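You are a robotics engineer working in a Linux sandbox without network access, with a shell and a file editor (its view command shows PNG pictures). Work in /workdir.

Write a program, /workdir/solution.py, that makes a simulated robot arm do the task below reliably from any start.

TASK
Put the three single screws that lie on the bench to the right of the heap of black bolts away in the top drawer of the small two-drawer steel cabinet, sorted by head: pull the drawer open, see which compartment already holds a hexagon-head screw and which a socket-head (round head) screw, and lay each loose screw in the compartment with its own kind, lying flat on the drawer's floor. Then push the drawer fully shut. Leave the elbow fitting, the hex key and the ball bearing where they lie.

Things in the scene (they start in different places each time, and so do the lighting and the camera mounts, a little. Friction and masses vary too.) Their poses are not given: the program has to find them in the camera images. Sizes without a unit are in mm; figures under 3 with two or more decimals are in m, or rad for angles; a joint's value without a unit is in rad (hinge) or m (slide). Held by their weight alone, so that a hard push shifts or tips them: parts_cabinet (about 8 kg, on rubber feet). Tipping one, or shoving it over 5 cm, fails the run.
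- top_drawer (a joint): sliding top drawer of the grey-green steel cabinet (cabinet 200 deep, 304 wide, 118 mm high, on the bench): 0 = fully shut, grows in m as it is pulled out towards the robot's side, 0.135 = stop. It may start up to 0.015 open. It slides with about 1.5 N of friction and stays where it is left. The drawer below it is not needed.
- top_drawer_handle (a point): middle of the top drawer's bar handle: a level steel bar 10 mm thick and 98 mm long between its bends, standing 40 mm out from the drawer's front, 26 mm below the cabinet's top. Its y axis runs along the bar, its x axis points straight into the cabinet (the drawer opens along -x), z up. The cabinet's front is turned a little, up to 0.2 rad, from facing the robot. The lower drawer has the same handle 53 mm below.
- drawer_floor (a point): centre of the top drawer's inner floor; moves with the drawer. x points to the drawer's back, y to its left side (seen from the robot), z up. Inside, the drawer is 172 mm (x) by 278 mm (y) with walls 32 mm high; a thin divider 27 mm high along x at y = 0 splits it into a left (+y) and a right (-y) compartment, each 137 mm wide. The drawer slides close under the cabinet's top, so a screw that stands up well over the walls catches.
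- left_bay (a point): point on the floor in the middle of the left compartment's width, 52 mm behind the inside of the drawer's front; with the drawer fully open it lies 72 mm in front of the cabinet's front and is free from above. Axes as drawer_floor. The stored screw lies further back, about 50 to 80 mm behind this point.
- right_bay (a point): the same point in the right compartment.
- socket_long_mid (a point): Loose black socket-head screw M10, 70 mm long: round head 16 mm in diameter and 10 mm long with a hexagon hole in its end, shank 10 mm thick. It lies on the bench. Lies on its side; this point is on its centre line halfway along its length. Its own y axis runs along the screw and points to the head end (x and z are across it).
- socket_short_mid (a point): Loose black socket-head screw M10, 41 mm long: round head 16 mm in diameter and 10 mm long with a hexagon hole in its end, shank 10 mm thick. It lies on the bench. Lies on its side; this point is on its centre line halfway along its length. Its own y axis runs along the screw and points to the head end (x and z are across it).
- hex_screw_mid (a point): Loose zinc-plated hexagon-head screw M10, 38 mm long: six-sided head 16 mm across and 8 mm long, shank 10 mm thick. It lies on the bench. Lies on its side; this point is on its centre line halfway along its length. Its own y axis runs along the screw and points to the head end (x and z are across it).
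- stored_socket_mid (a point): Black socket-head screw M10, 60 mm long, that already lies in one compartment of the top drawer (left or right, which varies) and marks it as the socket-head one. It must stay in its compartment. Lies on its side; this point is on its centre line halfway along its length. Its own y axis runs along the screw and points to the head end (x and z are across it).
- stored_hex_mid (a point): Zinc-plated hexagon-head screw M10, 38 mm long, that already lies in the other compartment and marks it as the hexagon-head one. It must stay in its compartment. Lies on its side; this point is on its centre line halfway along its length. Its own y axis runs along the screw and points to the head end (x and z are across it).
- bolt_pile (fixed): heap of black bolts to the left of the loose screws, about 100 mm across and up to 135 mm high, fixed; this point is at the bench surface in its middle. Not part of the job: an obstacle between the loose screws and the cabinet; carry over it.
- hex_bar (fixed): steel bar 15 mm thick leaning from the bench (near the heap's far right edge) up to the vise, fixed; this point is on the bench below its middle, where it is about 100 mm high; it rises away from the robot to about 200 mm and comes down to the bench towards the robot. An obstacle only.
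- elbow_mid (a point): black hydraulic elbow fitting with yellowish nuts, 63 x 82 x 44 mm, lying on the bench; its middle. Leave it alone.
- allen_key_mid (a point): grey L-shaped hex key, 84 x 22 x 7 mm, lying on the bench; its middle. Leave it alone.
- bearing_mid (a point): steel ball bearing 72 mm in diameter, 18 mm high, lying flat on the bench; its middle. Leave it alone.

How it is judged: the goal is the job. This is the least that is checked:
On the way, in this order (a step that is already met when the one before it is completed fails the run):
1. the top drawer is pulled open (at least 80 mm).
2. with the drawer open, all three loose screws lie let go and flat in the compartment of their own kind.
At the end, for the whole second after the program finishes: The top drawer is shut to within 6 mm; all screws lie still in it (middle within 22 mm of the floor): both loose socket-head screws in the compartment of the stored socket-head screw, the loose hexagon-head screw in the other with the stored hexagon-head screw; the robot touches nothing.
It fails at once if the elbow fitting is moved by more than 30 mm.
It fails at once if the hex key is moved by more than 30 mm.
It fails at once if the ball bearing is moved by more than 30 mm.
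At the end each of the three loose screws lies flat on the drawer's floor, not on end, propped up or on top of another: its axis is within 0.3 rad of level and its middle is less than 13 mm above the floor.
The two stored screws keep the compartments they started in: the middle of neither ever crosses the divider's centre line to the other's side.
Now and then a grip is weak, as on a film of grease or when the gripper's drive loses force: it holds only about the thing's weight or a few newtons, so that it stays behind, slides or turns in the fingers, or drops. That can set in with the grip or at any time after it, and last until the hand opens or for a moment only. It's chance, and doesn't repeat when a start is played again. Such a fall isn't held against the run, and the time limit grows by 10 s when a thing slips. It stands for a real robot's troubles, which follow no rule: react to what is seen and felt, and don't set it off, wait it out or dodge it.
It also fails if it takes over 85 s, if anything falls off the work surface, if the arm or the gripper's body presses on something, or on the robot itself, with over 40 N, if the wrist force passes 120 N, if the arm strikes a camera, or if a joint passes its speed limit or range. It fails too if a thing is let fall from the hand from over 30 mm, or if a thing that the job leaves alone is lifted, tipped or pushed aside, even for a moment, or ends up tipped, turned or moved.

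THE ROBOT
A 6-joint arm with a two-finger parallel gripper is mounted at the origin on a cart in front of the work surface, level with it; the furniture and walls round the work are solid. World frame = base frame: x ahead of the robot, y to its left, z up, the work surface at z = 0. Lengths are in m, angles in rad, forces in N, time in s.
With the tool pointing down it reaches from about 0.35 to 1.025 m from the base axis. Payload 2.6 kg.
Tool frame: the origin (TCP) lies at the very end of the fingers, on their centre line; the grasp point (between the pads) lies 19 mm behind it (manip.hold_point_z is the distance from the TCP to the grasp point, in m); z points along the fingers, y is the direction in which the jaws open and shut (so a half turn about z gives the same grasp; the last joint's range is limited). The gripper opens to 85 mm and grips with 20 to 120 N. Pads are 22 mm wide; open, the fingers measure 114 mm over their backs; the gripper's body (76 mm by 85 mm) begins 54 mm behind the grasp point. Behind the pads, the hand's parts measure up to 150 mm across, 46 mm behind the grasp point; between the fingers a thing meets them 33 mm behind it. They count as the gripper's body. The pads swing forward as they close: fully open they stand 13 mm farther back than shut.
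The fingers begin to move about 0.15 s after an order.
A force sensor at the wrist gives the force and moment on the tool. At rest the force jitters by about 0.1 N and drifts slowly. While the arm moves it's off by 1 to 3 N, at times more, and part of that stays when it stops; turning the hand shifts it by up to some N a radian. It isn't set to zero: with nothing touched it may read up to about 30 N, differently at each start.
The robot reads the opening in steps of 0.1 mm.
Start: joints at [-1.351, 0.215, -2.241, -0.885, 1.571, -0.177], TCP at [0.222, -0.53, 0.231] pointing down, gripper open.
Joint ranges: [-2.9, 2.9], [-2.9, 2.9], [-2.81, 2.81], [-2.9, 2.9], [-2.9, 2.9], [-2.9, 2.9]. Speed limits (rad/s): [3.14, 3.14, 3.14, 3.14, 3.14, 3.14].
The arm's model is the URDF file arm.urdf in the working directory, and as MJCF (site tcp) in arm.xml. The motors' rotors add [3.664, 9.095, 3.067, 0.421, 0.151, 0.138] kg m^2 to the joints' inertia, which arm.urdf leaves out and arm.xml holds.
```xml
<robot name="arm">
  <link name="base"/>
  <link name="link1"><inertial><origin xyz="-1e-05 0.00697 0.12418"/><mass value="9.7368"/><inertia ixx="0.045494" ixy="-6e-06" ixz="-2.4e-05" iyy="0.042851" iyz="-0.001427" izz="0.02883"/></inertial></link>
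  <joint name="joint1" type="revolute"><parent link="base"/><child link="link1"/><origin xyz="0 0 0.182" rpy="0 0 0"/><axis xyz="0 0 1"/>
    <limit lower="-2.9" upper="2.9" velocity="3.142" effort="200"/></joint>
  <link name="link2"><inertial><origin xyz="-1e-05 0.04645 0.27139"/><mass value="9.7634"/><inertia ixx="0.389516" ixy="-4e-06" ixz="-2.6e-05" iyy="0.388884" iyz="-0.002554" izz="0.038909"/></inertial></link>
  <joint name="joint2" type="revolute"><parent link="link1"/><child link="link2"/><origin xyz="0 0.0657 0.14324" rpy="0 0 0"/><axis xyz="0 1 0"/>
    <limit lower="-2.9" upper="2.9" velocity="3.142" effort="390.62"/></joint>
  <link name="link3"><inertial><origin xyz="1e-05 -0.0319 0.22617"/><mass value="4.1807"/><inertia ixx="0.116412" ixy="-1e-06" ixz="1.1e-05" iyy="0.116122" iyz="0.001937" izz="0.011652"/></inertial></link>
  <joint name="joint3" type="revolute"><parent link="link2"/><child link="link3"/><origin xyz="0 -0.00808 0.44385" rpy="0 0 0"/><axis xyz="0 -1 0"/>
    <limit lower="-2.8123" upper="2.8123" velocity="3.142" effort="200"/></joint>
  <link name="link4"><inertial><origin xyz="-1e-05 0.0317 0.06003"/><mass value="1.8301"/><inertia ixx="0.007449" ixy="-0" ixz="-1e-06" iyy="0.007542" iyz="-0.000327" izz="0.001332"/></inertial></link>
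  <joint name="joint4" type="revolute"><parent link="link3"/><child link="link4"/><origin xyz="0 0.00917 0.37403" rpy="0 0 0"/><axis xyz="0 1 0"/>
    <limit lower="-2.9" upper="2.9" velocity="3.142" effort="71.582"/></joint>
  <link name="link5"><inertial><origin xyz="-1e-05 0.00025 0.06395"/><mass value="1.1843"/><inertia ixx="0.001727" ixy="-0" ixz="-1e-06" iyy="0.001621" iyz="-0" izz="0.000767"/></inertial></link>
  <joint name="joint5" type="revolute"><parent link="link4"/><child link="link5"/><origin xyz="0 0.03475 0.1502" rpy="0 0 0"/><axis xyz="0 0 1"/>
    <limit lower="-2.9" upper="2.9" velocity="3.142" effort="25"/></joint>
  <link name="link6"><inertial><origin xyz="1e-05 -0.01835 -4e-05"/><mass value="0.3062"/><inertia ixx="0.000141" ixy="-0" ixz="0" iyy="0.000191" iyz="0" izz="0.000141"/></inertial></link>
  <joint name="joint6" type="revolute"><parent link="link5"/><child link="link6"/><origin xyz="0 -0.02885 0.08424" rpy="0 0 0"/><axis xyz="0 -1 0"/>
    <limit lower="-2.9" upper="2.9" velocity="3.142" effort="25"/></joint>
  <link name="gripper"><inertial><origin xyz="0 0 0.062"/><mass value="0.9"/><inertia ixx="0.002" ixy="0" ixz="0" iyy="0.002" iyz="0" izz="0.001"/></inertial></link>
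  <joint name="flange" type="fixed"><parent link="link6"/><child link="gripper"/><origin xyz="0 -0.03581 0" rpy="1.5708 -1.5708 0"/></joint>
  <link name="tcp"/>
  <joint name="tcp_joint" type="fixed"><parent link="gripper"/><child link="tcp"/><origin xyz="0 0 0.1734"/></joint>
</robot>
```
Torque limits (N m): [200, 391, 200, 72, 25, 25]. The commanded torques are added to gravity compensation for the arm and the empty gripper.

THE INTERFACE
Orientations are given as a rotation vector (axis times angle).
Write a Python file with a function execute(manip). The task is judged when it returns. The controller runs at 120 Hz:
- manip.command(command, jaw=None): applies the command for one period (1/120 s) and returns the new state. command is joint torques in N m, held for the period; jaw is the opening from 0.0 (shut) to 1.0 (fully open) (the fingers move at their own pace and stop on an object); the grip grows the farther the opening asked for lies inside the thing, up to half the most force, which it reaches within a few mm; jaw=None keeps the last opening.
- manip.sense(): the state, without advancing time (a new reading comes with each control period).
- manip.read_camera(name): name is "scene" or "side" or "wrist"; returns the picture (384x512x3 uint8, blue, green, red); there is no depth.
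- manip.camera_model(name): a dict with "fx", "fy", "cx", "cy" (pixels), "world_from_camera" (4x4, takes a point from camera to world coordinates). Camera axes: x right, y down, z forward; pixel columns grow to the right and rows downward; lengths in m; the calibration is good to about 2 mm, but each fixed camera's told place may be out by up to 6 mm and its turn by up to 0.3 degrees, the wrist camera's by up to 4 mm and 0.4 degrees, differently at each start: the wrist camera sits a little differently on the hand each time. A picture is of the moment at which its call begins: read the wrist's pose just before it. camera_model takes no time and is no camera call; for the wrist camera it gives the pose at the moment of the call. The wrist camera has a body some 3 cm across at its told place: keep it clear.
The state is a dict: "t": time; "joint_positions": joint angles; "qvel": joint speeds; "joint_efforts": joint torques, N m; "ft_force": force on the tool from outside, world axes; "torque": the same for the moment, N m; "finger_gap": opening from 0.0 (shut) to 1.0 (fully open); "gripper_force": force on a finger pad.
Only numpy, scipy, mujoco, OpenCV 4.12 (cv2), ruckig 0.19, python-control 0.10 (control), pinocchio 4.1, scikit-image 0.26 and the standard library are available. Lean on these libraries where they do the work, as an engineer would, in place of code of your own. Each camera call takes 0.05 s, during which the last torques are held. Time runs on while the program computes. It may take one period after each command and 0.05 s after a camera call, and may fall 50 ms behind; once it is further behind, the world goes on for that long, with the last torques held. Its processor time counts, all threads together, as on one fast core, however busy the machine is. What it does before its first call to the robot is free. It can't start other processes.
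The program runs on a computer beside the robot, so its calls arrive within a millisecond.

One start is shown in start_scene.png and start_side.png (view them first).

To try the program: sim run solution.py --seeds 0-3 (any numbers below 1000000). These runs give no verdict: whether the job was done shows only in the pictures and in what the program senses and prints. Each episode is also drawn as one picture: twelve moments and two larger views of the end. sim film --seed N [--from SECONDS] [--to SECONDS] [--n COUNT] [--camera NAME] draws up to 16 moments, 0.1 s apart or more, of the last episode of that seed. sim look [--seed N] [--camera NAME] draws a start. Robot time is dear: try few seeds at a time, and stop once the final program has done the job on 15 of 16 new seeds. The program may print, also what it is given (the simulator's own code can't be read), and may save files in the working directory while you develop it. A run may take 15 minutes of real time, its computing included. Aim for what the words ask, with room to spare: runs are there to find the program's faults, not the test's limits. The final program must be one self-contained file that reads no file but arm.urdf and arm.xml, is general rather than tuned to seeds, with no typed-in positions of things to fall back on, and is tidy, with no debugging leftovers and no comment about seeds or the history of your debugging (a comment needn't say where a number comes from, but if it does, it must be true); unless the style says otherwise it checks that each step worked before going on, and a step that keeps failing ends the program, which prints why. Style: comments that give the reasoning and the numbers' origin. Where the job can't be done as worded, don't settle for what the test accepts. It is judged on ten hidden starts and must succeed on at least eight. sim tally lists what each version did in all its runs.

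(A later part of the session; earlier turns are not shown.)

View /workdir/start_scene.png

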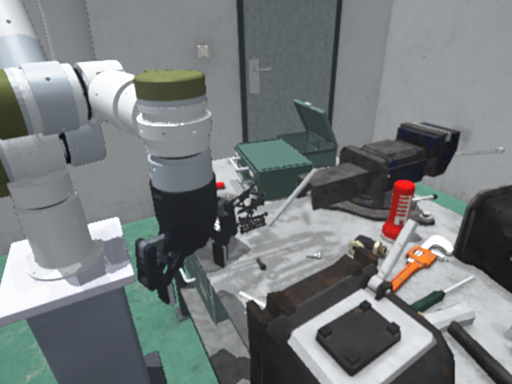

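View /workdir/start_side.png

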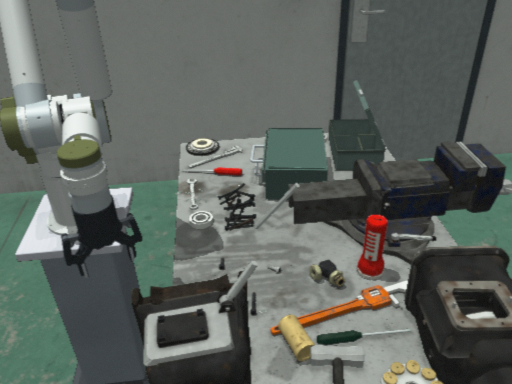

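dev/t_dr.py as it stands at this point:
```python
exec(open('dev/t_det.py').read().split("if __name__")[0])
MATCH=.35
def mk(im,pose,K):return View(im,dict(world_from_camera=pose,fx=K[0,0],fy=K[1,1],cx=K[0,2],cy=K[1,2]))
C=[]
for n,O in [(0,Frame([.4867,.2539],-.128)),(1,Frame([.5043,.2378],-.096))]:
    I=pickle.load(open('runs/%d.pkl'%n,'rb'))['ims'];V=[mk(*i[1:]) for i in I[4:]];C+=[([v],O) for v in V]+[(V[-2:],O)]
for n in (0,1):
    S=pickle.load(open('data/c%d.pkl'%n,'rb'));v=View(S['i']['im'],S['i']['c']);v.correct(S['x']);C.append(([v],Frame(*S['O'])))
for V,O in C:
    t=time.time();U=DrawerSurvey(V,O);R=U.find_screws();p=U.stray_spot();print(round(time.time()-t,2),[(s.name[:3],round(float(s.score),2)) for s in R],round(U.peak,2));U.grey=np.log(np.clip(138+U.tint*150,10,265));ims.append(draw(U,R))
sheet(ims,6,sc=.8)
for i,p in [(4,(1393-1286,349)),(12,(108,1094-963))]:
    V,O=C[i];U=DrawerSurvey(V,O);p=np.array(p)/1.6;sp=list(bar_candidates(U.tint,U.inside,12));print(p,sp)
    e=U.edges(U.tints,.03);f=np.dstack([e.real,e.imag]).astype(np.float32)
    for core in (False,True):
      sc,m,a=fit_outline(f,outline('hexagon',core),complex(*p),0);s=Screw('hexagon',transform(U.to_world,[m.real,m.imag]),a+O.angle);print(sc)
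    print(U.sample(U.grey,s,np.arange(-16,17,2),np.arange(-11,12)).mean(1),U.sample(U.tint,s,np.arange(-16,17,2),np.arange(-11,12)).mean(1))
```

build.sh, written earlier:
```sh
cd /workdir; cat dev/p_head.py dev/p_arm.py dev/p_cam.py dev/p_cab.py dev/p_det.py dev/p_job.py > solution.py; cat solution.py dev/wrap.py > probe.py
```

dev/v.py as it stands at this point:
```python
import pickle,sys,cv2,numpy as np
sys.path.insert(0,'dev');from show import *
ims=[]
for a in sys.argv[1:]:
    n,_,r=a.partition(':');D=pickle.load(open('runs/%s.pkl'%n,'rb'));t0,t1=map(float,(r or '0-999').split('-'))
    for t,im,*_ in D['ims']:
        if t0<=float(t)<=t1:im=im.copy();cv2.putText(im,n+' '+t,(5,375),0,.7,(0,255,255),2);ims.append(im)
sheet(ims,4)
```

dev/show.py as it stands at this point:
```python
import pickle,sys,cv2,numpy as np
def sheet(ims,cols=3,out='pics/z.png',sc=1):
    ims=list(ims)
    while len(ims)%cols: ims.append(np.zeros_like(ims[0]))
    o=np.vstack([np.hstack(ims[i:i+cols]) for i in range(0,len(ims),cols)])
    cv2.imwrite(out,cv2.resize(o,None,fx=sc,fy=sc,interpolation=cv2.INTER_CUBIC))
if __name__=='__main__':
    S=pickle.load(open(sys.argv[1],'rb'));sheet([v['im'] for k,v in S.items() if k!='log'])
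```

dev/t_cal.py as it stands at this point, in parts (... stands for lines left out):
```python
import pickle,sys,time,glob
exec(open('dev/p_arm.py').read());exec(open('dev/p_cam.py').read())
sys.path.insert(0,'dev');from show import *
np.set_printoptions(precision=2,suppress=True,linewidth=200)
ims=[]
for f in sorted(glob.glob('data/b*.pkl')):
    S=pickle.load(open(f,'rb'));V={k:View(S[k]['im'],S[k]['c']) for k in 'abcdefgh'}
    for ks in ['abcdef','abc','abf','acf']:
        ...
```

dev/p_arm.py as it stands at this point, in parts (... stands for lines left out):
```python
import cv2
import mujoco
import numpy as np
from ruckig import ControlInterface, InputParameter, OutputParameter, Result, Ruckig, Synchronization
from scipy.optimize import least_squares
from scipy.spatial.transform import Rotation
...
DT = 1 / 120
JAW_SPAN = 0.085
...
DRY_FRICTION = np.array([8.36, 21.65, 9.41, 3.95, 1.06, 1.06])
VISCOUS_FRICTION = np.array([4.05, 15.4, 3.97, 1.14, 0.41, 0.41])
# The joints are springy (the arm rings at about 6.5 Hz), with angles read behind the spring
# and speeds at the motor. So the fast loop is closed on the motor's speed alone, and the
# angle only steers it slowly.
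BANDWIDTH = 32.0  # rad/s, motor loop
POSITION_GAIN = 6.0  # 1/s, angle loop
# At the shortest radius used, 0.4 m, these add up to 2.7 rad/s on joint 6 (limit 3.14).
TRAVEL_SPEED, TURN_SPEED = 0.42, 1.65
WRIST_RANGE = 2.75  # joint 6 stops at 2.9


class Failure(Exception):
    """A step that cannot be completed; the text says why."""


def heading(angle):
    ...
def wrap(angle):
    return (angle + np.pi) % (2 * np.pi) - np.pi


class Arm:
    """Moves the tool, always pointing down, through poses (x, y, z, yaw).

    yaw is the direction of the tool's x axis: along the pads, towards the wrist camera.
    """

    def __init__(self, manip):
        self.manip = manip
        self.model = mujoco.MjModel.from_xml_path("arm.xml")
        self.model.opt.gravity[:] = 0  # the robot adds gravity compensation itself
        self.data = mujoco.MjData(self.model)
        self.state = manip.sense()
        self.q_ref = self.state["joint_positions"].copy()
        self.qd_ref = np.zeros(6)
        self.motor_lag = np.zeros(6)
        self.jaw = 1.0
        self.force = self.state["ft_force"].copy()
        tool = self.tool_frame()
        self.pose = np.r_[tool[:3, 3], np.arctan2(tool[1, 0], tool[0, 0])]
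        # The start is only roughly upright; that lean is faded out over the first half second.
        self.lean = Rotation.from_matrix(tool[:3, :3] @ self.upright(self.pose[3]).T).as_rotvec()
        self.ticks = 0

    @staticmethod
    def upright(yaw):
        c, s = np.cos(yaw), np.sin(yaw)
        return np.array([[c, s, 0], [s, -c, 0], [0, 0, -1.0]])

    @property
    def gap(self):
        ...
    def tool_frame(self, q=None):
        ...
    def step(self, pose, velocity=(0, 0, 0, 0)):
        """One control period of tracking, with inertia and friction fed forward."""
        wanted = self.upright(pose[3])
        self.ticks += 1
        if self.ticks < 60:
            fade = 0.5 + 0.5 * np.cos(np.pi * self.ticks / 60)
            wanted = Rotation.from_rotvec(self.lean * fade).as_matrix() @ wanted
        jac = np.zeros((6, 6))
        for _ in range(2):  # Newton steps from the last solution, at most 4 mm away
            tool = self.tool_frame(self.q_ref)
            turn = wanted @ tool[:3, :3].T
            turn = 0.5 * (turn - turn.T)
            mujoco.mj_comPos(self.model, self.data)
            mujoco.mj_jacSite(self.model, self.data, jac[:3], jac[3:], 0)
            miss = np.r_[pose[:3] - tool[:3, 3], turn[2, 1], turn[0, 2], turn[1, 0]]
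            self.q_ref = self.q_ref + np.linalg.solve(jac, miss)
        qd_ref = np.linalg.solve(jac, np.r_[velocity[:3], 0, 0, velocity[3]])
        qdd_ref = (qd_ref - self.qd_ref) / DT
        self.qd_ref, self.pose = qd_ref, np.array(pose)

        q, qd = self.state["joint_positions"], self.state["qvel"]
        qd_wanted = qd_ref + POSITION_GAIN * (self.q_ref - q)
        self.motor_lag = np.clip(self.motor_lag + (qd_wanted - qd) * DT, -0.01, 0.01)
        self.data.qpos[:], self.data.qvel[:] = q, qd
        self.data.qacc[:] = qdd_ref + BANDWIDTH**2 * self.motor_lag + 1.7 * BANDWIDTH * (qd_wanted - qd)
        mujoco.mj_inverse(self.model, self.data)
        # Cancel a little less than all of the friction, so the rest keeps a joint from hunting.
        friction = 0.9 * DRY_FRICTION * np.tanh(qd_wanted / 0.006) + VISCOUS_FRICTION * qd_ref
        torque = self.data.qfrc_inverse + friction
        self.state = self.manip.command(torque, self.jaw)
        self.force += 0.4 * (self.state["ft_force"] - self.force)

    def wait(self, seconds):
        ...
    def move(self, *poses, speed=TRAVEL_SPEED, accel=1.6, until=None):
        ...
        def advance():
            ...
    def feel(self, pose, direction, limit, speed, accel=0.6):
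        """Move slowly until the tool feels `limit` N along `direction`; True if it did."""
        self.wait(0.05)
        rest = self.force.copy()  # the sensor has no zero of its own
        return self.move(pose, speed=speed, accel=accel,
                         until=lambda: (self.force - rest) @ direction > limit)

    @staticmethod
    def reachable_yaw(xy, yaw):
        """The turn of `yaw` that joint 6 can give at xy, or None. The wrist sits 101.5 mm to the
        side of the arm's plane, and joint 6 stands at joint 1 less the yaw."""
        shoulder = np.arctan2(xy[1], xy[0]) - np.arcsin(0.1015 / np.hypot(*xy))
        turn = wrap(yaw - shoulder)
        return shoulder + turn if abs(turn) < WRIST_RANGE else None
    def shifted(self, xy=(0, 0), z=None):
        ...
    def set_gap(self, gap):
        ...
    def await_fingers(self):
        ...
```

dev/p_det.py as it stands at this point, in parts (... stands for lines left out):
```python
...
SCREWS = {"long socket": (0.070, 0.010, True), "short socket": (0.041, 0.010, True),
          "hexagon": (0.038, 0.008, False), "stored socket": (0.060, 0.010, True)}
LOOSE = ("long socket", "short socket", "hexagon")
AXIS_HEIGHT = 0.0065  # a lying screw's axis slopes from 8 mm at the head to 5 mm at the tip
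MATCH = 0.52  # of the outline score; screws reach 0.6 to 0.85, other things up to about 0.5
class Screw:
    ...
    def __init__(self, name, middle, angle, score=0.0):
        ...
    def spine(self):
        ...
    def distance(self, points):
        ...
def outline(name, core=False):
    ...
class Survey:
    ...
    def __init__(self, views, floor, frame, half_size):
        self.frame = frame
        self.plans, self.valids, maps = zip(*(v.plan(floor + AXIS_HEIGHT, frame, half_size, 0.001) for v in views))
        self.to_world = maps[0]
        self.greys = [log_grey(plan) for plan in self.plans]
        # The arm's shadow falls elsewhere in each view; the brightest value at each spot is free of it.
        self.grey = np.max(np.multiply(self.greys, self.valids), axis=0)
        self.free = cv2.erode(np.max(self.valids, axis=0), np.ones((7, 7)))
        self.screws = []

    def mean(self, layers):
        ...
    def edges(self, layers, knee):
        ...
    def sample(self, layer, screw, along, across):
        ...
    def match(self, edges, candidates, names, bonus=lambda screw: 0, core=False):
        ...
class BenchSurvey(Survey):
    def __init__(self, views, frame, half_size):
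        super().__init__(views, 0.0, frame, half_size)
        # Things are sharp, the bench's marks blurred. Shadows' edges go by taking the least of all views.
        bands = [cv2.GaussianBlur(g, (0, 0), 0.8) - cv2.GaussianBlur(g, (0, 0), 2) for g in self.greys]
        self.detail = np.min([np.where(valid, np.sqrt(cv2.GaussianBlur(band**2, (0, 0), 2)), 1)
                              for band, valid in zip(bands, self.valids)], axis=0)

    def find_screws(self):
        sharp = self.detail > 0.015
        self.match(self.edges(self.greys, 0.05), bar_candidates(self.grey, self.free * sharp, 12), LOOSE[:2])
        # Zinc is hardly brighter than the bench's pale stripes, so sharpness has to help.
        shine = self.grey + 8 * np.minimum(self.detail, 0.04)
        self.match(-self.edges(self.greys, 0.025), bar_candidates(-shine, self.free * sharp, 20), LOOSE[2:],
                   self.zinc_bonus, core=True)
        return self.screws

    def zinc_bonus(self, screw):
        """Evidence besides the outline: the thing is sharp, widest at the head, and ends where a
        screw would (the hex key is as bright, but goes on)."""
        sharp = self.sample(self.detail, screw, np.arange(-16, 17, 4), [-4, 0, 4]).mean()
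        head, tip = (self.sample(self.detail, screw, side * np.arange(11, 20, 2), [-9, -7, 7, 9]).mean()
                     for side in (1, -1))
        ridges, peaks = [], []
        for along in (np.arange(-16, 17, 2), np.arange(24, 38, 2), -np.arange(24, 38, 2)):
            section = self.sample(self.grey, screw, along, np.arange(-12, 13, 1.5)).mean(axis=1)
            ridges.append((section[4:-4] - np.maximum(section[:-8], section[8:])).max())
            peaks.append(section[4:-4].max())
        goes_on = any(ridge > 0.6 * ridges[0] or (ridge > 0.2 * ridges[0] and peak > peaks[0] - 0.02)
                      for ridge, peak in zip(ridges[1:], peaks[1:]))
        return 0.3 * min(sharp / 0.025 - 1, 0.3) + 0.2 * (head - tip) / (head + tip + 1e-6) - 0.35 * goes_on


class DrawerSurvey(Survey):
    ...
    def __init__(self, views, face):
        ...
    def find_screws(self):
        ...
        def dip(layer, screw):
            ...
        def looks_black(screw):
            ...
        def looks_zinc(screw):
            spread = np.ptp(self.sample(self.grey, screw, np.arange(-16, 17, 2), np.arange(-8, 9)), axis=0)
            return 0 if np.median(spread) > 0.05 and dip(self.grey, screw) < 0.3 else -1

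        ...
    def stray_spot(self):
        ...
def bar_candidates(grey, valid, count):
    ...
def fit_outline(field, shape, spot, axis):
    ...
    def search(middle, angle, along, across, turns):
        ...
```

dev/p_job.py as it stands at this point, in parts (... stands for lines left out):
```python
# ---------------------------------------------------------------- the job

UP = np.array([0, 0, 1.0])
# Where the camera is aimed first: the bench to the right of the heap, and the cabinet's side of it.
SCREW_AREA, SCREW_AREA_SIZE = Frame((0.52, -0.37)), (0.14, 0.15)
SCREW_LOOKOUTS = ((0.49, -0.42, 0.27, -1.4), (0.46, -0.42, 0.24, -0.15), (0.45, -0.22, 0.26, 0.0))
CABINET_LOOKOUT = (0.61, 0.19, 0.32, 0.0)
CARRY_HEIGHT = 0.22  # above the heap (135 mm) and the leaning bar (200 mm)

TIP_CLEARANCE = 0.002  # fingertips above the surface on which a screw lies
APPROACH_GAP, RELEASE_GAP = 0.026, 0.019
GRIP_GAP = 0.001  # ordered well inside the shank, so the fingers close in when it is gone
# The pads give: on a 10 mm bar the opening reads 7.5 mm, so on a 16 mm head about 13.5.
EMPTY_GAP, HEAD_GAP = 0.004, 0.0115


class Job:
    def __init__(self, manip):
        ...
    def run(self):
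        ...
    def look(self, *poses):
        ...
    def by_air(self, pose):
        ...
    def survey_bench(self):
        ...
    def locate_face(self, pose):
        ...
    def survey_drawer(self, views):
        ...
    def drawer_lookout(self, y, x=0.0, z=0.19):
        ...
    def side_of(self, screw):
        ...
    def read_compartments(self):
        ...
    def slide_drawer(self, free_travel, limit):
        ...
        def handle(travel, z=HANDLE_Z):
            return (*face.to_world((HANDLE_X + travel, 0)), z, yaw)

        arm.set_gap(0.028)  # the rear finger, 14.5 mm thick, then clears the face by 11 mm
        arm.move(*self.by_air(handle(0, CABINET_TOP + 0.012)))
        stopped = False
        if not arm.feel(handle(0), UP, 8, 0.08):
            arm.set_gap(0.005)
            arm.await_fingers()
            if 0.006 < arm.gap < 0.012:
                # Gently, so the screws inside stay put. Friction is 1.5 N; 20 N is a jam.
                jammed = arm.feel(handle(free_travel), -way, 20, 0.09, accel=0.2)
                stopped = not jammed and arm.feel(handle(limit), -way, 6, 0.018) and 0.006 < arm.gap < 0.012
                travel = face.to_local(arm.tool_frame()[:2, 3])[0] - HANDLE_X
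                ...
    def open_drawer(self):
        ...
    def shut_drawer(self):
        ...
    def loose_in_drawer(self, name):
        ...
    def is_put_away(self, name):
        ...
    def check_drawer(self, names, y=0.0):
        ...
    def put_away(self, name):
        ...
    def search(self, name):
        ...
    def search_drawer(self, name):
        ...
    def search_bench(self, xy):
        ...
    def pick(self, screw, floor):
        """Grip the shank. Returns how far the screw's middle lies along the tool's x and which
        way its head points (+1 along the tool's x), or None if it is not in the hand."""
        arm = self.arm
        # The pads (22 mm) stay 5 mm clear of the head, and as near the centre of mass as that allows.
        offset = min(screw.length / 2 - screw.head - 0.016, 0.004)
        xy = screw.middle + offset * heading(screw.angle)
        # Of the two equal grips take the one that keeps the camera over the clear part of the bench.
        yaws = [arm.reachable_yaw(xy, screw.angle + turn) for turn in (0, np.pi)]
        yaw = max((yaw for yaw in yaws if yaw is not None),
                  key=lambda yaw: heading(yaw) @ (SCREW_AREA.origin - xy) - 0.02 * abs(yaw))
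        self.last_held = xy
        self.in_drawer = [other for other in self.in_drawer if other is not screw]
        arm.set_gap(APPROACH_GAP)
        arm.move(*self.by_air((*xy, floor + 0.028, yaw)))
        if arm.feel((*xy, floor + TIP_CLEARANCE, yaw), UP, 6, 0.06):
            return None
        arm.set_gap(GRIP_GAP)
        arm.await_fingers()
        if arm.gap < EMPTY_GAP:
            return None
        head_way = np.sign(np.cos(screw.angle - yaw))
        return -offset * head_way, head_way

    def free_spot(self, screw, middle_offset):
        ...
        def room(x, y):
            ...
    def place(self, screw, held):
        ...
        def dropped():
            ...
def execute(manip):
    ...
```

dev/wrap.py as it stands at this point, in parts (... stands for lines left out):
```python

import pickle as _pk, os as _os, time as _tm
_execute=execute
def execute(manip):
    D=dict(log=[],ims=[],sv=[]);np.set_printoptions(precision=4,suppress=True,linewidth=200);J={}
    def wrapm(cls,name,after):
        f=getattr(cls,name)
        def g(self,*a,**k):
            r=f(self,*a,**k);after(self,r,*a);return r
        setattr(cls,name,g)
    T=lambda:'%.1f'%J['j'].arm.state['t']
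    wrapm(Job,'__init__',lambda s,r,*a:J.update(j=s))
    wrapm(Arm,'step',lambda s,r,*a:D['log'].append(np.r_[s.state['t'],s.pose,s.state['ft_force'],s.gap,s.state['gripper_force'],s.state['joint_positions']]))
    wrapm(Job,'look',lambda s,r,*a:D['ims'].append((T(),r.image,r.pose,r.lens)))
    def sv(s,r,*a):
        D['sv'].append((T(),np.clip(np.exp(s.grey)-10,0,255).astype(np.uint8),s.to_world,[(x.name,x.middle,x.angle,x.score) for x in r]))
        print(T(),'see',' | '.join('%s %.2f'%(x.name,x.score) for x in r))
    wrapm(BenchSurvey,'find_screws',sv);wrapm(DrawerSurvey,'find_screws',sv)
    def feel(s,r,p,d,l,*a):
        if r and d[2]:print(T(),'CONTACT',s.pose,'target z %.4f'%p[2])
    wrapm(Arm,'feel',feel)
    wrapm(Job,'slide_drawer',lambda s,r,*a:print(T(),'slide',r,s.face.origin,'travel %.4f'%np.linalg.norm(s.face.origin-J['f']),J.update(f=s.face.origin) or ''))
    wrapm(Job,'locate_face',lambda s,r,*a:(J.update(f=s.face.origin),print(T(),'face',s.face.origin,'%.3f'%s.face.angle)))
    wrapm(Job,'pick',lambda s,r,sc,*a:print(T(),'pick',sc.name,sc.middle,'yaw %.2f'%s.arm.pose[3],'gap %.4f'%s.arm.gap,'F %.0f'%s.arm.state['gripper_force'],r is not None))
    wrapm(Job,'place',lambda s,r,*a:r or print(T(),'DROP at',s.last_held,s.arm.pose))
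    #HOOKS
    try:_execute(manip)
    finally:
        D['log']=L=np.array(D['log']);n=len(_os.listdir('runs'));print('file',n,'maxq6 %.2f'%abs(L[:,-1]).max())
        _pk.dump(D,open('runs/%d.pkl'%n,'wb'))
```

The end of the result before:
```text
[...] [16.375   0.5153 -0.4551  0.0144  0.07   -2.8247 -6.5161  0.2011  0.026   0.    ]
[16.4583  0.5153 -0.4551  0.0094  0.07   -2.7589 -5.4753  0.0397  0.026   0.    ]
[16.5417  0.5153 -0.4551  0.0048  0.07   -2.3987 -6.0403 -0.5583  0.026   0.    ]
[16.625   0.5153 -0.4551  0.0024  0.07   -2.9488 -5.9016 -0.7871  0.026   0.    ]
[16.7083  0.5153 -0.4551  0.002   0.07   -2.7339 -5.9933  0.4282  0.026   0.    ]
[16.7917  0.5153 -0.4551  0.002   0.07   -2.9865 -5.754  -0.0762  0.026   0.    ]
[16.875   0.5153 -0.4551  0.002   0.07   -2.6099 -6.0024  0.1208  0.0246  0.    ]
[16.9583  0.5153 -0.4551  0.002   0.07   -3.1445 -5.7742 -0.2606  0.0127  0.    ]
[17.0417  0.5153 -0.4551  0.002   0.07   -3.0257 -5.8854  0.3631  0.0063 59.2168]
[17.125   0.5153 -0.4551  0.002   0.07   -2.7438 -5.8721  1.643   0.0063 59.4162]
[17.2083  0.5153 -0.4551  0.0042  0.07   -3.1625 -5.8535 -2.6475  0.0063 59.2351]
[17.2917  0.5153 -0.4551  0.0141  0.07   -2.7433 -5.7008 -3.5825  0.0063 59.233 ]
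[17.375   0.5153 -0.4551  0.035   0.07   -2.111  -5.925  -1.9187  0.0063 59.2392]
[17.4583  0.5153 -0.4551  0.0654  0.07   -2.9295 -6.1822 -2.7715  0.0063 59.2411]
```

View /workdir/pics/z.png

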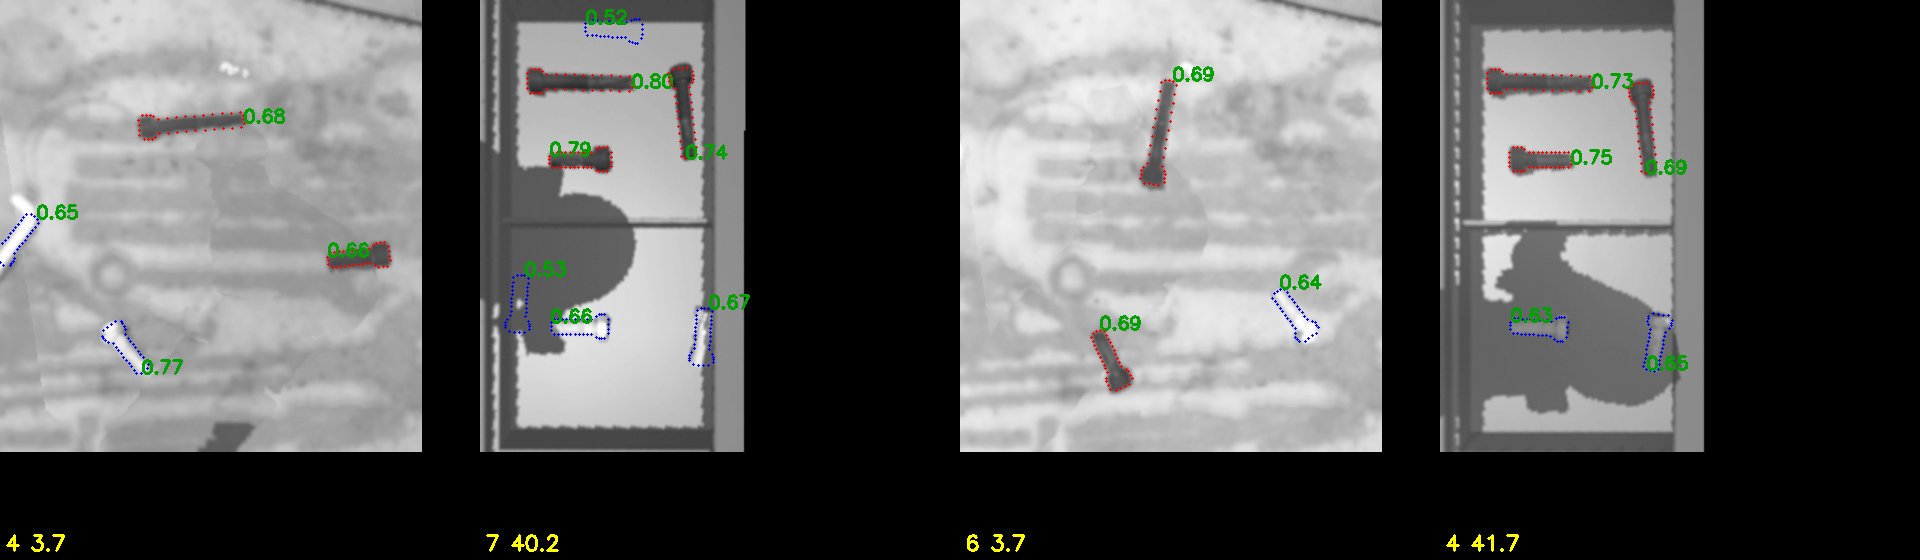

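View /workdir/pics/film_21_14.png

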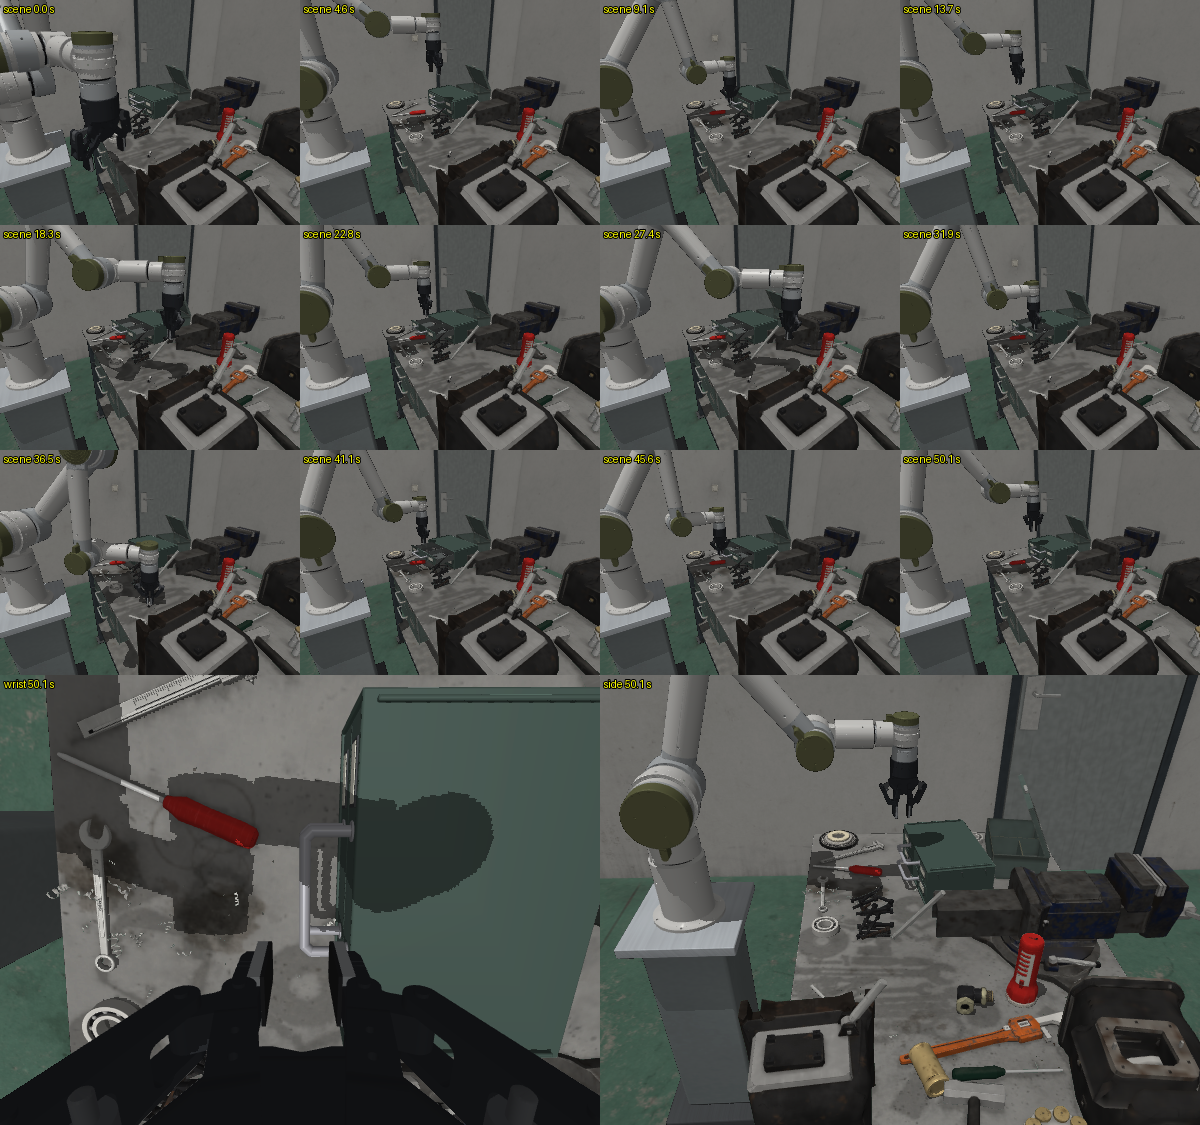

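```bash
cd /workdir; cat > dev/plot.py <<'E'
import pickle,sys,cv2,numpy as np
rows=[]
for n in sys.argv[1:]:
    L=pickle.load(open('runs/%s.pkl'%n,'rb'))['log'];im=np.full((260,1900,3),255,np.uint8);t=L[:,0]*1900/max(55,L[-1,0])
    for y,c in [(250-L[:,3]*600,(180,180,180)),(130-(L[:,7]-L[0,7])*4,(0,0,255)),(130-(L[:,5]-L[0,5])*4,(0,160,0)),(130-(L[:,6]-L[0,6])*4,(0,180,220)),(250-np.clip(L[:,8],0,.012)*20000,(255,0,0))]:
        cv2.polylines(im,[np.c_[t,y].astype(np.int32)],False,c)
    cv2.putText(im,n,(5,20),0,.7,(0,0,0),2);rows.append(im)
cv2.imwrite('pics/z.png',np.vstack(rows))
E
python dev/plot.py 2 3 4 5 6 7
```

View /workdir/pics/z.png

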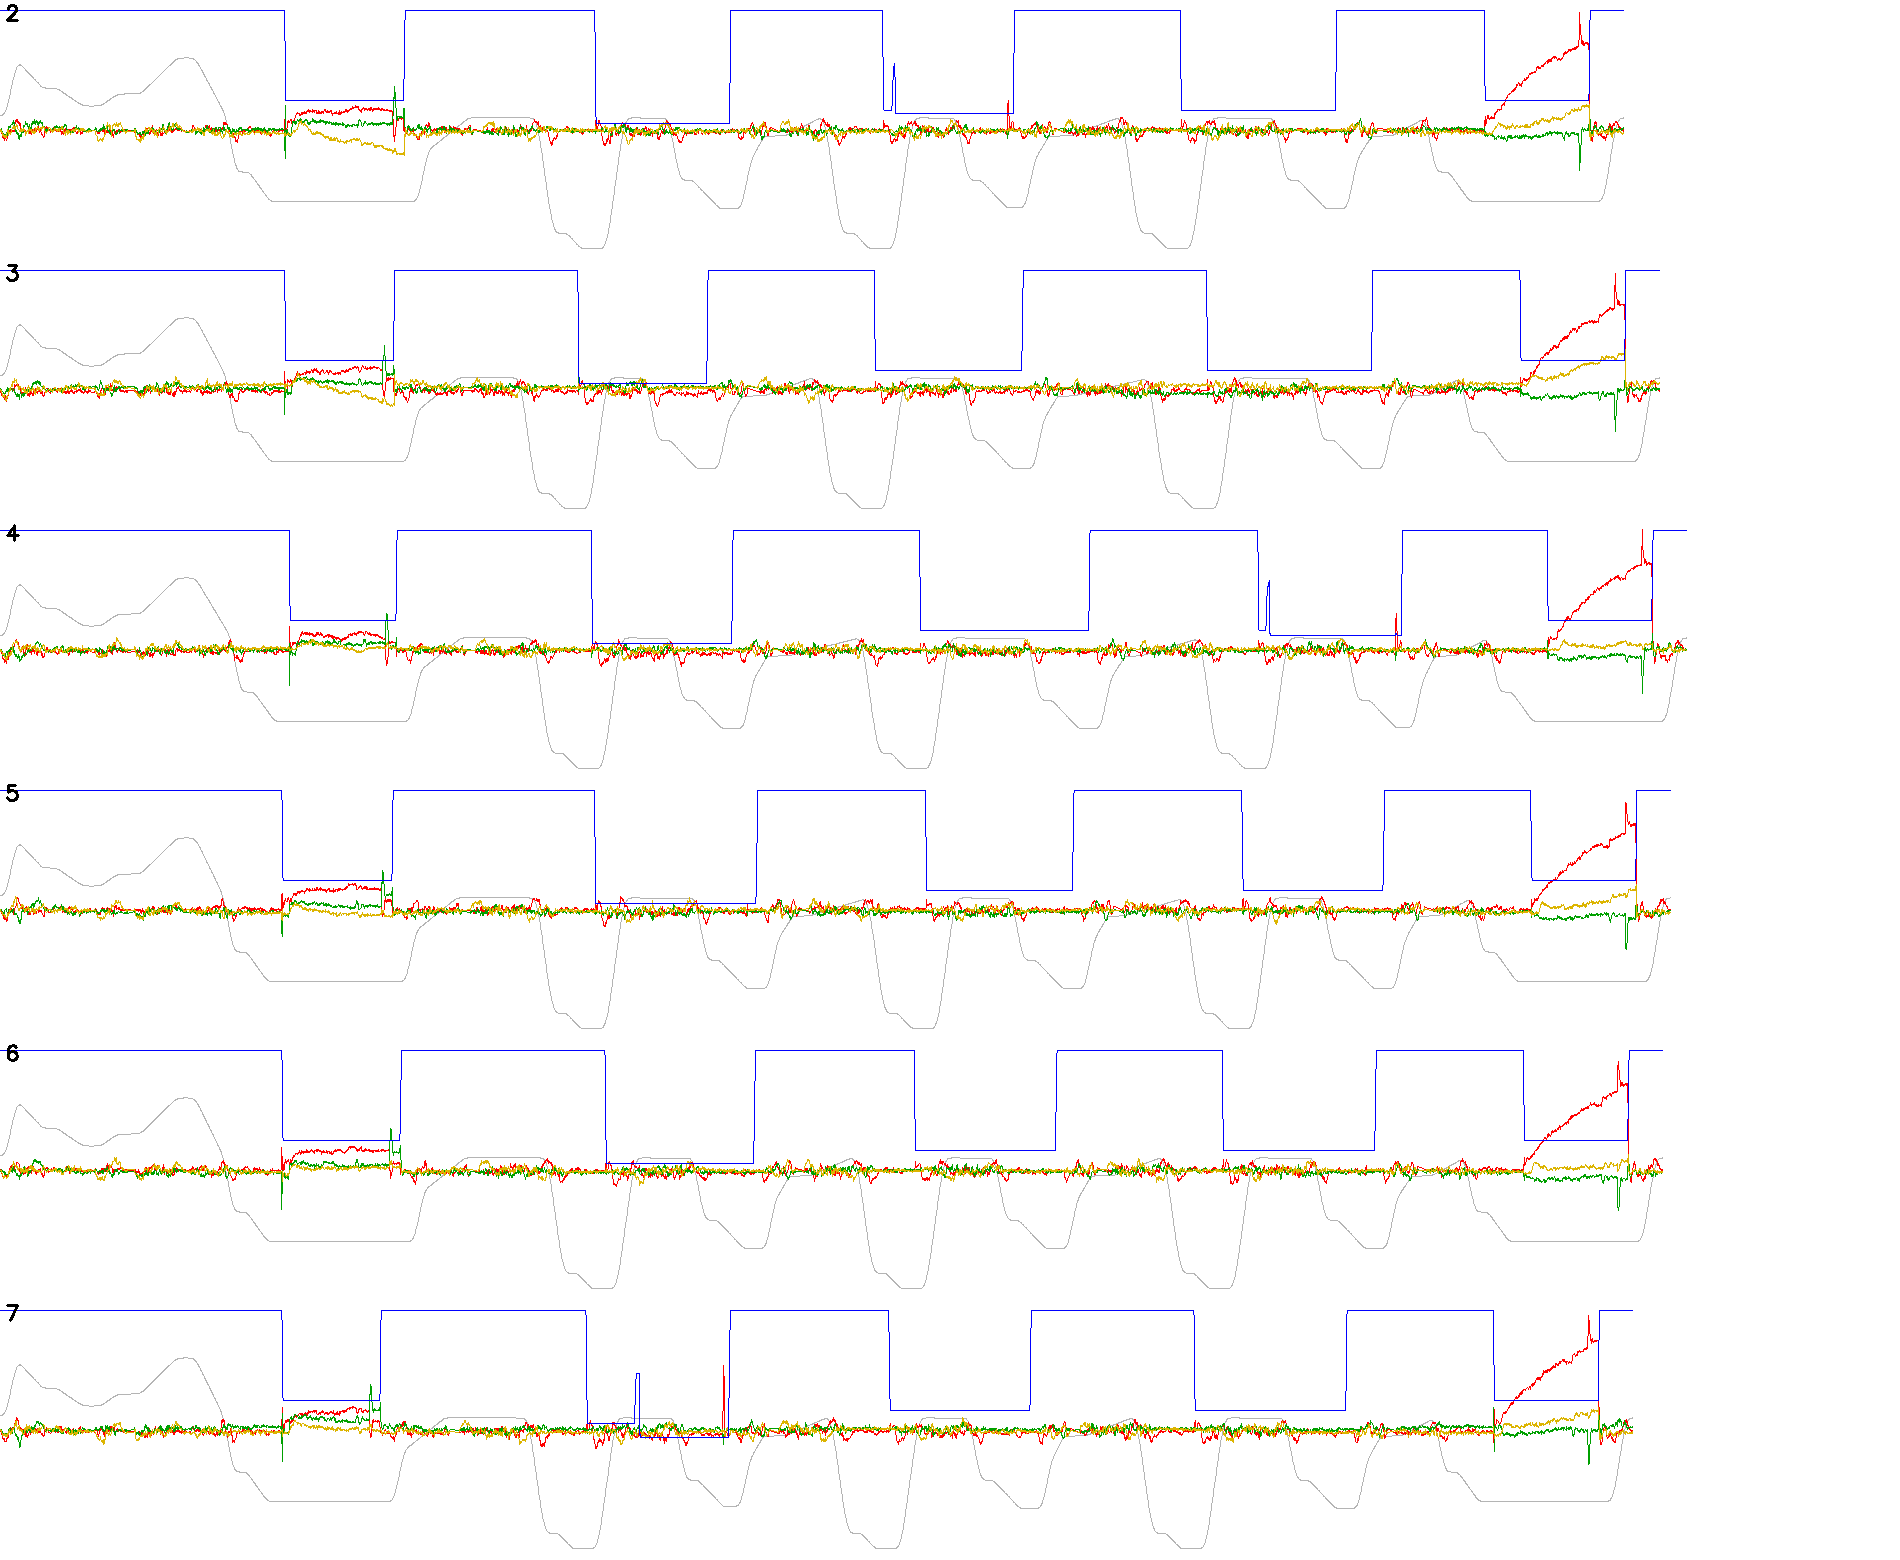

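```bash
cd /workdir; python - <<'E'
s=open('dev/p_arm.py').read()
a=s.index('    def feel');b=s.index('    @staticmethod\n    def reachable_yaw')
s=s[:a]+'''    def feel(self, pose, direction, limit, speed, accel=0.6, guided=False):
        """Move slowly until the tool feels `limit` N along `direction`; True if it did.

        `guided` lets the tool yield across that direction, to follow a guide that it holds on to.
        """
        self.wait(0.05)
        rest = self.force.copy()  # the sensor has no zero of its own

        def touched():
            load = self.force - rest
            if guided:
                self.give += GIVE * DT * (load - (load @ direction) * direction)
            return load @ direction > limit

        stopped = self.move(pose, speed=speed, accel=accel, until=touched)
        self.pose[:3] += self.give
        self.give = np.zeros(3)
        return stopped

'''+s[b:]
s=s.replace("np.r_[pose[:3] - tool","np.r_[pose[:3] + self.give - tool").replace("        self.jaw = 1.0\n","        self.jaw = 1.0\n        self.give = np.zeros(3)\n")
s=s.replace("WRIST_RANGE =","GIVE = 0.0002  # m/s per N of side load when guided\nWRIST_RANGE =")
open('dev/p_arm.py','w').write(s)

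s=open('dev/p_det.py').read()
s=s.replace('''        super().__init__(views, 0.0, frame, half_size)
''','''        # With a margin, so that a longer thing cut off by the border does not pass for a screw.
        super().__init__(views, 0.0, frame, np.add(half_size, 0.045))
        self.area = np.pad(np.ones(np.subtract(self.free.shape, 90), bool), 45)
''')
s=s.replace("sharp = self.detail > 0.015","sharp = (self.detail > 0.015) & self.area")
s=s.replace('''        return 0.3 * min(sharp''','''        cut_off = not self.sample(self.seen, screw, [-34, 34], [0]).all()
        goes_on = goes_on or cut_off
        return 0.3 * min(sharp''')
s=s.replace("        self.free = cv2.erode(np.max(self.valids, axis=0), np.ones((7, 7)))\n","        self.seen = cv2.erode(np.max(self.valids, axis=0), np.ones((7, 7)))\n        self.free = self.seen.copy()  # seen, and not taken by a screw already found\n")
s=s.replace('''        cut_off = not self.sample(self.seen, screw, [-34, 34], [0]).all()
        goes_on = goes_on or cut_off
''','''        goes_on |= not self.sample(self.seen, screw, [-34, 34], [0]).all()  # or may do so, unseen
''')
s=s.replace('''            return 0 if np.median(spread) > 0.05 and dip(self.grey, screw) < 0.3 else -1
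''','''            if np.median(spread) < 0.05 or dip(self.grey, screw) > 0.3:
                return -1
            return min(dip(self.tint, screw) - 0.2, 0.05)
''')
open('dev/p_det.py','w').write(s)

s=open('dev/p_job.py').read()
s=s.replace("0.09, accel=0.2)","0.09, accel=0.2, guided=True)")
s=s.replace('''                stopped = not jammed and arm.feel(handle(limit), -way, 6, 0.018) and 0.006 < arm.gap < 0.012
''','''                end = arm.shifted((limit - free_travel) * heading(face.angle))
                stopped = not jammed and arm.feel(end, -way, 6, 0.018, guided=True) and 0.006 < arm.gap < 0.012
''')
s=s.replace("TIP_CLEARANCE = 0.002 ","TIP_CLEARANCE = 0.0013 ").replace("stay 5 mm clear","stay 4 mm clear").replace("screw.head - 0.016","screw.head - 0.015")
s=s.replace("Frame((0.52, -0.37)), (0.14, 0.15)","Frame((0.53, -0.365)), (0.13, 0.14)")
open('dev/p_job.py','w').write(s)
s=open('dev/wrap.py').read()
s=s.replace("n=len(_os.listdir('runs'));","""n=len(_os.listdir('runs'))
        w=L[(L[:,8]>.004)&(L[:,8]<.0105)&(L[:,9]<20),0]
        for g in np.split(w,np.where(np.diff(w)>.1)[0]+1):
            if len(g)>8:print('WEAK %.2f-%.2f'%(g[0],g[-1]))
        """)
s=s.replace("print(T(),'see',","(len(r)!=J.get('n',3) or VERBOSE) and print(T(),'see',").replace("_execute=execute","_execute=execute;VERBOSE=True")
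open('dev/wrap.py','w').write(s)
E
python dev/t_dr.py | head -17; sh dev/build.sh; sim run probe.py --seeds 20-27 | grep -v drawn
```

```text
0.24 [('sto', 0.76), ('hex', 0.73)] 0.05
0.24 [('sto', 0.77), ('lon', 0.36), ('hex', 0.54), ('hex', 0.4)] 0.04
0.24 [('lon', 0.83), ('sto', 0.8), ('hex', 0.71)] 0.17
0.24 [('lon', 0.83), ('sho', 0.82), ('sto', 0.78), ('hex', 0.71), ('hex', 0.38)] 0.08
0.23 [('sho', 0.83), ('lon', 0.82), ('sto', 0.7), ('hex', 0.73), ('hex', 0.73)] 0.16
0.24 [('lon', 0.81), ('sto', 0.8), ('sho', 0.77), ('hex', 0.73), ('hex', 0.7)] 0.16
0.22 [('lon', 0.81), ('sho', 0.79), ('sto', 0.74), ('hex', 0.73), ('hex', 0.69)] 0.1
0.21 [('sto', 0.8), ('hex', 0.68)] 0.1
0.23 [('sto', 0.78), ('hex', 0.67), ('hex', 0.39), ('hex', 0.38)] 0.12
0.21 [('sto', 0.81), ('lon', 0.77), ('hex', 0.62), ('hex', 0.5), ('hex', 0.37)] 0.2
0.25 [('sto', 0.81), ('lon', 0.79), ('sho', 0.73), ('hex', 0.67), ('hex', 0.46)] 0.08
0.24 [('sho', 0.77), ('lon', 0.77), ('sto', 0.77), ('hex', 0.72), ('hex', 0.53), ('hex', 0.48)] 0.23
0.24 [('sho', 0.79), ('sto', 0.78), ('lon', 0.77), ('hex', 0.71), ('hex', 0.62)] 0.21
0.25 [('sto', 0.79), ('lon', 0.74), ('sho', 0.73), ('hex', 0.7), ('hex', 0.62), ('hex', 0.5)] 0.17
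0.22 [('sto', 0.79), ('sho', 0.76), ('lon', 0.75), ('hex', 0.67), ('hex', 0.65)] 0.13
0.25 [('sto', 0.79), ('hex', 0.74), ('hex', 0.46)] 0.14
0.24 [('sto', 0.8), ('hex', 0.66)] 0.21
seed 20: stopped at 23.87 s: the program stopped with an error, or used up its computing time (23.87 s, 0.52 s of it while the program computed)
  peaks (forces smoothed over 0.04 s; joint_speed as a share of its limit): {'wrist_N': 8.24, 'joint_speed': 0.54}
  printed:
    Traceback (most recent call last):
      File "/workdir/probe.py", line 932, in execute
        try:_execute(manip)
            ~~~~~~~~^^^^^^^
      File "/workdir/probe.py", line 901, in execute
        job.run()
        ~~~~~~~^^
      File "/workdir/probe.py", line 615, in run
        self.put_away(name)
        ~~~~~~~~~~~~~^^^^^^
      File "/workdir/probe.py", line 786, in put_away
        screw, floor = self.search(name)
                       ~~~~~~~~~~~^^^^^^
      File "/workdir/probe.py", line 805, in search
        places = sorted(patches[by_drawer:] + [drawer], key=lambda xy: np.linalg.norm(xy - self.last_held))
                        ~~~~~~~^^^^^^^^^^^^
    TypeError: slice indices must be integers or None or have an __index__ method
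    3.7 see long socket 0.65 | short socket 0.62 | hexagon 0.72
    5.5 face [0.6156 0.1749] 0.008
    11.8 slide True [0.4858 0.1739] travel 0.1298 
    13.7 see stored socket 0.74 | hexagon 0.74
    17.5 pick long socket [ 0.512 -0.442] yaw -1.01 gap 0.0064 F 59 True
    22.8 see stored socket 0.76 | short socket 0.72 | hexagon 0.75
    23.8 see stored socket 0.72 | short socket 0.71 | hexagon 0.71
    file 8 maxq6 1.45
seed 21: ran (49.77 s, 0.85 s of it while the program computed)
  peaks (forces smoothed over 0.04 s; joint_speed as a share of its limit): {'wrist_N': 9.31, 'joint_speed': 0.54}
  printed:
    3.7 see long socket 0.76 | short socket 0.73 | hexagon 0.72
    5.4 face [0.6286 0.2078] -0.168
    11.5 slide True [0.504 0.229] travel 0.1264 
    13.3 see stored socket 0.81 | hexagon 0.69
    17.4 pick long socket [ 0.5014 -0.4439] yaw 0.13 gap 0.0064 F 60 True
    21.6 CONTACT [ 0.5792  0.3136  0.0709 -0.168 ] target z 0.0683
    23.0 see stored socket 0.81 | long socket 0.80 | hexagon 0.68
    26.7 pick short socket [ 0.4785 -0.2745] yaw -1.60 gap 0.0070 F 59 True
    32.0 see stored socket 0.82 | short socket 0.81 | long socket 0.81 | hexagon 0.65
    35.9 pick hexagon [ 0.6182 -0.3384] yaw -2.65 gap 0.0070 F 59 True
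    41.3 see long socket 0.82 | short socket 0.82 | stored socket 0.80 | hexagon 0.73 | hexagon 0.71
    47.7 slide True [0.6374 0.2063] travel 0.1353 
    Done: the three screws are put away and the drawer is shut.
    WEAK 17.52-17.59
    WEAK 36.02-40.15
    file 10 maxq6 2.00
seed 22: ran (47.65 s, 0.85 s of it while the program computed)
  peaks (forces smoothed over 0.04 s; joint_speed as a share of its limit): {'wrist_N': 8.03, 'joint_speed': 0.55}
  printed:
    3.7 see long socket 0.76 | short socket 0.71 | hexagon 0.83
    5.4 face [0.6175 0.1433] 0.060
    11.8 slide True [0.4888 0.1356] travel 0.1289 
    13.6 see stored socket 0.80 | hexagon 0.68
    17.1 pick long socket [ 0.5968 -0.3097] yaw -0.37 gap 0.0064 F 59 True
    22.0 see stored socket 0.81 | long socket 0.80 | hexagon 0.66
    25.3 pick short socket [ 0.455  -0.2701] yaw -1.40 gap 0.0070 F 59 True
    28.6 CONTACT [0.5516 0.0993 0.0721 0.06  ] target z 0.0683
    30.0 see short socket 0.81 | long socket 0.81 | stored socket 0.80 | hexagon 0.68
    33.7 pick hexagon [ 0.4818 -0.4259] yaw 0.11 gap 0.0070 F 59 True
    39.2 see long socket 0.83 | short socket 0.81 | stored socket 0.79 | hexagon 0.71 | hexagon 0.69
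    45.6 slide True [0.6239 0.1437] travel 0.1353 
    Done: the three screws are put away and the drawer is shut.
    WEAK 25.73-25.80
    WEAK 33.89-38.04
    file 9 maxq6 1.56
seed 23: ran (48.73 s, 0.85 s of it while the program computed)
  peaks (forces smoothed over 0.04 s; joint_speed as a share of its limit): {'wrist_N': 8.94, 'joint_speed': 0.54}
  printed:
    3.7 see short socket 0.71 | long socket 0.70 | hexagon 0.78 | hexagon 0.61
    5.4 face [0.6264 0.2112] -0.156
    11.6 slide True [0.5011 0.2309] travel 0.1269 
    13.4 see stored socket 0.76 | hexagon 0.62
    17.4 pick long socket [ 0.5076 -0.4213] yaw 0.13 gap 0.0064 F 59 True
    22.7 see stored socket 0.79 | long socket 0.77 | hexagon 0.68
    26.2 pick short socket [ 0.451  -0.2905] yaw -1.62 gap 0.0070 F 59 True
    29.8 CONTACT [ 0.5452  0.1795  0.0717 -0.156 ] target z 0.0683
    31.1 see stored socket 0.77 | long socket 0.76 | short socket 0.73 | hexagon 0.64
    34.8 pick hexagon [ 0.609  -0.3242] yaw -2.46 gap 0.0070 F 59 True
    40.3 see long socket 0.76 | short socket 0.74 | stored socket 0.70 | hexagon 0.65 | hexagon 0.61 | hexagon 0.56 | hexagon 0.54
    46.7 slide True [0.6348 0.2099] travel 0.1353 
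    Done: the three screws are put away and the drawer is shut.
    WEAK 26.35-26.42
    file 11 maxq6 1.83
seed 24: ran (49.83 s, 0.87 s of it while the program computed)
  peaks (forces smoothed over 0.04 s; joint_speed as a share of its limit): {'wrist_N': 8.23, 'joint_speed': 0.54}
  printed:
    3.7 see long socket 0.76 | short socket 0.75 | long socket 0.57 | hexagon 0.74
    5.5 face [0.6143 0.1695] 0.004
    11.7 slide True [0.4873 0.169 ] travel 0.1270 
    13.5 see stored socket 0.79 | hexagon 0.71
    17.3 pick long socket [ 0.5109 -0.4326] yaw 1.06 gap 0.0064 F 60 True
    23.0 see long socket 0.81 | stored socket 0.80 | hexagon 0.67
    27.1 pick short socket [ 0.5945 -0.3469] yaw -2.97 gap 0.0070 F 59 True
    32.9 see long socket 0.82 | short socket 0.81 | stored socket 0.80 | hexagon 0.69
    36.4 pick hexagon [ 0.4753 -0.2817] yaw -1.11 gap 0.0070 F 59 True
    41.4 see short socket 0.82 | long socket 0.82 | stored socket 0.77 | hexagon 0.73 | hexagon 0.69
    47.8 slide True [0.6226 0.1695] travel 0.1353 
    Done: the three screws are put away and the drawer is shut.
    file 12 maxq6 2.30
seed 25: stopped at 23.96 s: the program stopped with an error, or used up its computing time (23.96 s, 0.48 s of it while the program computed)
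  peaks (forces smoothed over 0.04 s; joint_speed as a share of its limit): {'wrist_N': 9.75, 'joint_speed': 0.55}
  printed:
    Traceback (most recent call last):
      File "/workdir/probe.py", line 932, in execute
        try:_execute(manip)
            ~~~~~~~~^^^^^^^
      File "/workdir/probe.py", line 901, in execute
        job.run()
        ~~~~~~~^^
      File "/workdir/probe.py", line 615, in run
        self.put_away(name)
        ~~~~~~~~~~~~~^^^^^^
      File "/workdir/probe.py", line 786, in put_away
        screw, floor = self.search(name)
                       ~~~~~~~~~~~^^^^^^
      File "/workdir/probe.py", line 805, in search
        places = sorted(patches[by_drawer:] + [drawer], key=lambda xy: np.linalg.norm(xy - self.last_held))
                        ~~~~~~~^^^^^^^^^^^^
    TypeError: slice indices must be integers or None or have an __index__ method
    3.7 see long socket 0.71 | short socket 0.66 | hexagon 0.79 | hexagon 0.58
    5.4 face [0.6148 0.1342] -0.052
    11.9 slide True [0.4824 0.1411] travel 0.1326 
    13.7 see stored socket 0.76 | hexagon 0.66 | hexagon 0.60
    17.5 pick long socket [ 0.5945 -0.3426] yaw -2.36 gap 0.0064 F 59 True
    22.9 see stored socket 0.78 | short socket 0.73 | hexagon 0.59
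    23.9 see stored socket 0.75 | short socket 0.72 | stored socket 0.52 | hexagon 0.63
    file 13 maxq6 1.68
seed 26: ran (49.99 s, 0.92 s of it while the program computed)
  peaks (forces smoothed over 0.04 s; joint_speed as a share of its limit): {'wrist_N': 8.54, 'joint_speed': 0.68}
  printed:
    3.7 see short socket 0.76 | long socket 0.72 | hexagon 0.69
    5.5 face [0.6161 0.1442] 0.084
    11.6 slide True [0.493  0.1338] travel 0.1236 
    13.3 see stored socket 0.81 | hexagon 0.75
    17.0 pick long socket [ 0.4554 -0.2993] yaw -2.01 gap 0.0064 F 59 True
    22.3 see stored socket 0.82 | long socket 0.80 | hexagon 0.71 | hexagon 0.65
    26.5 pick short socket [ 0.5937 -0.3192] yaw -3.10 gap 0.0070 F 59 True
    32.4 see long socket 0.81 | stored socket 0.81 | short socket 0.80 | hexagon 0.73
    36.1 pick hexagon [ 0.5217 -0.4122] yaw 1.71 gap 0.0070 F 59 True
    41.5 see long socket 0.83 | short socket 0.81 | stored socket 0.76 | hexagon 0.77 | hexagon 0.67 | hexagon 0.57
    47.9 slide True [0.6278 0.1452] travel 0.1353 
    Done: the three screws are put away and the drawer is shut.
    file 14 maxq6 2.53
seed 27: ran (48.69 s, 0.83 s of it while the program computed)
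  peaks (forces smoothed over 0.04 s; joint_speed as a share of its limit): {'wrist_N': 8.0, 'joint_speed': 0.54}
  printed:
    3.7 see short socket 0.75 | long socket 0.73 | hexagon 0.73
    5.4 face [0.6208 0.1688] -0.072
    11.3 slide True [0.4989 0.1776] travel 0.1222 
    13.2 see stored socket 0.77 | hexagon 0.69
    17.0 pick long socket [ 0.6082 -0.3329] yaw -2.48 gap 0.0064 F 60 True
    22.4 see long socket 0.81 | stored socket 0.77 | hexagon 0.72
    26.1 pick short socket [ 0.4808 -0.4399] yaw -0.12 gap 0.0070 F 59 True
    31.5 see short socket 0.81 | long socket 0.81 | stored socket 0.76 | hexagon 0.71
    34.9 pick hexagon [ 0.4504 -0.2911] yaw -1.81 gap 0.0070 F 59 True
    40.3 see long socket 0.81 | short socket 0.81 | stored socket 0.72 | hexagon 0.74 | hexagon 0.74
    46.6 slide True [0.6338 0.1678] travel 0.1353 
    Done: the three screws are put away and the drawer is shut.
    file 15 maxq6 1.84
8 run
```

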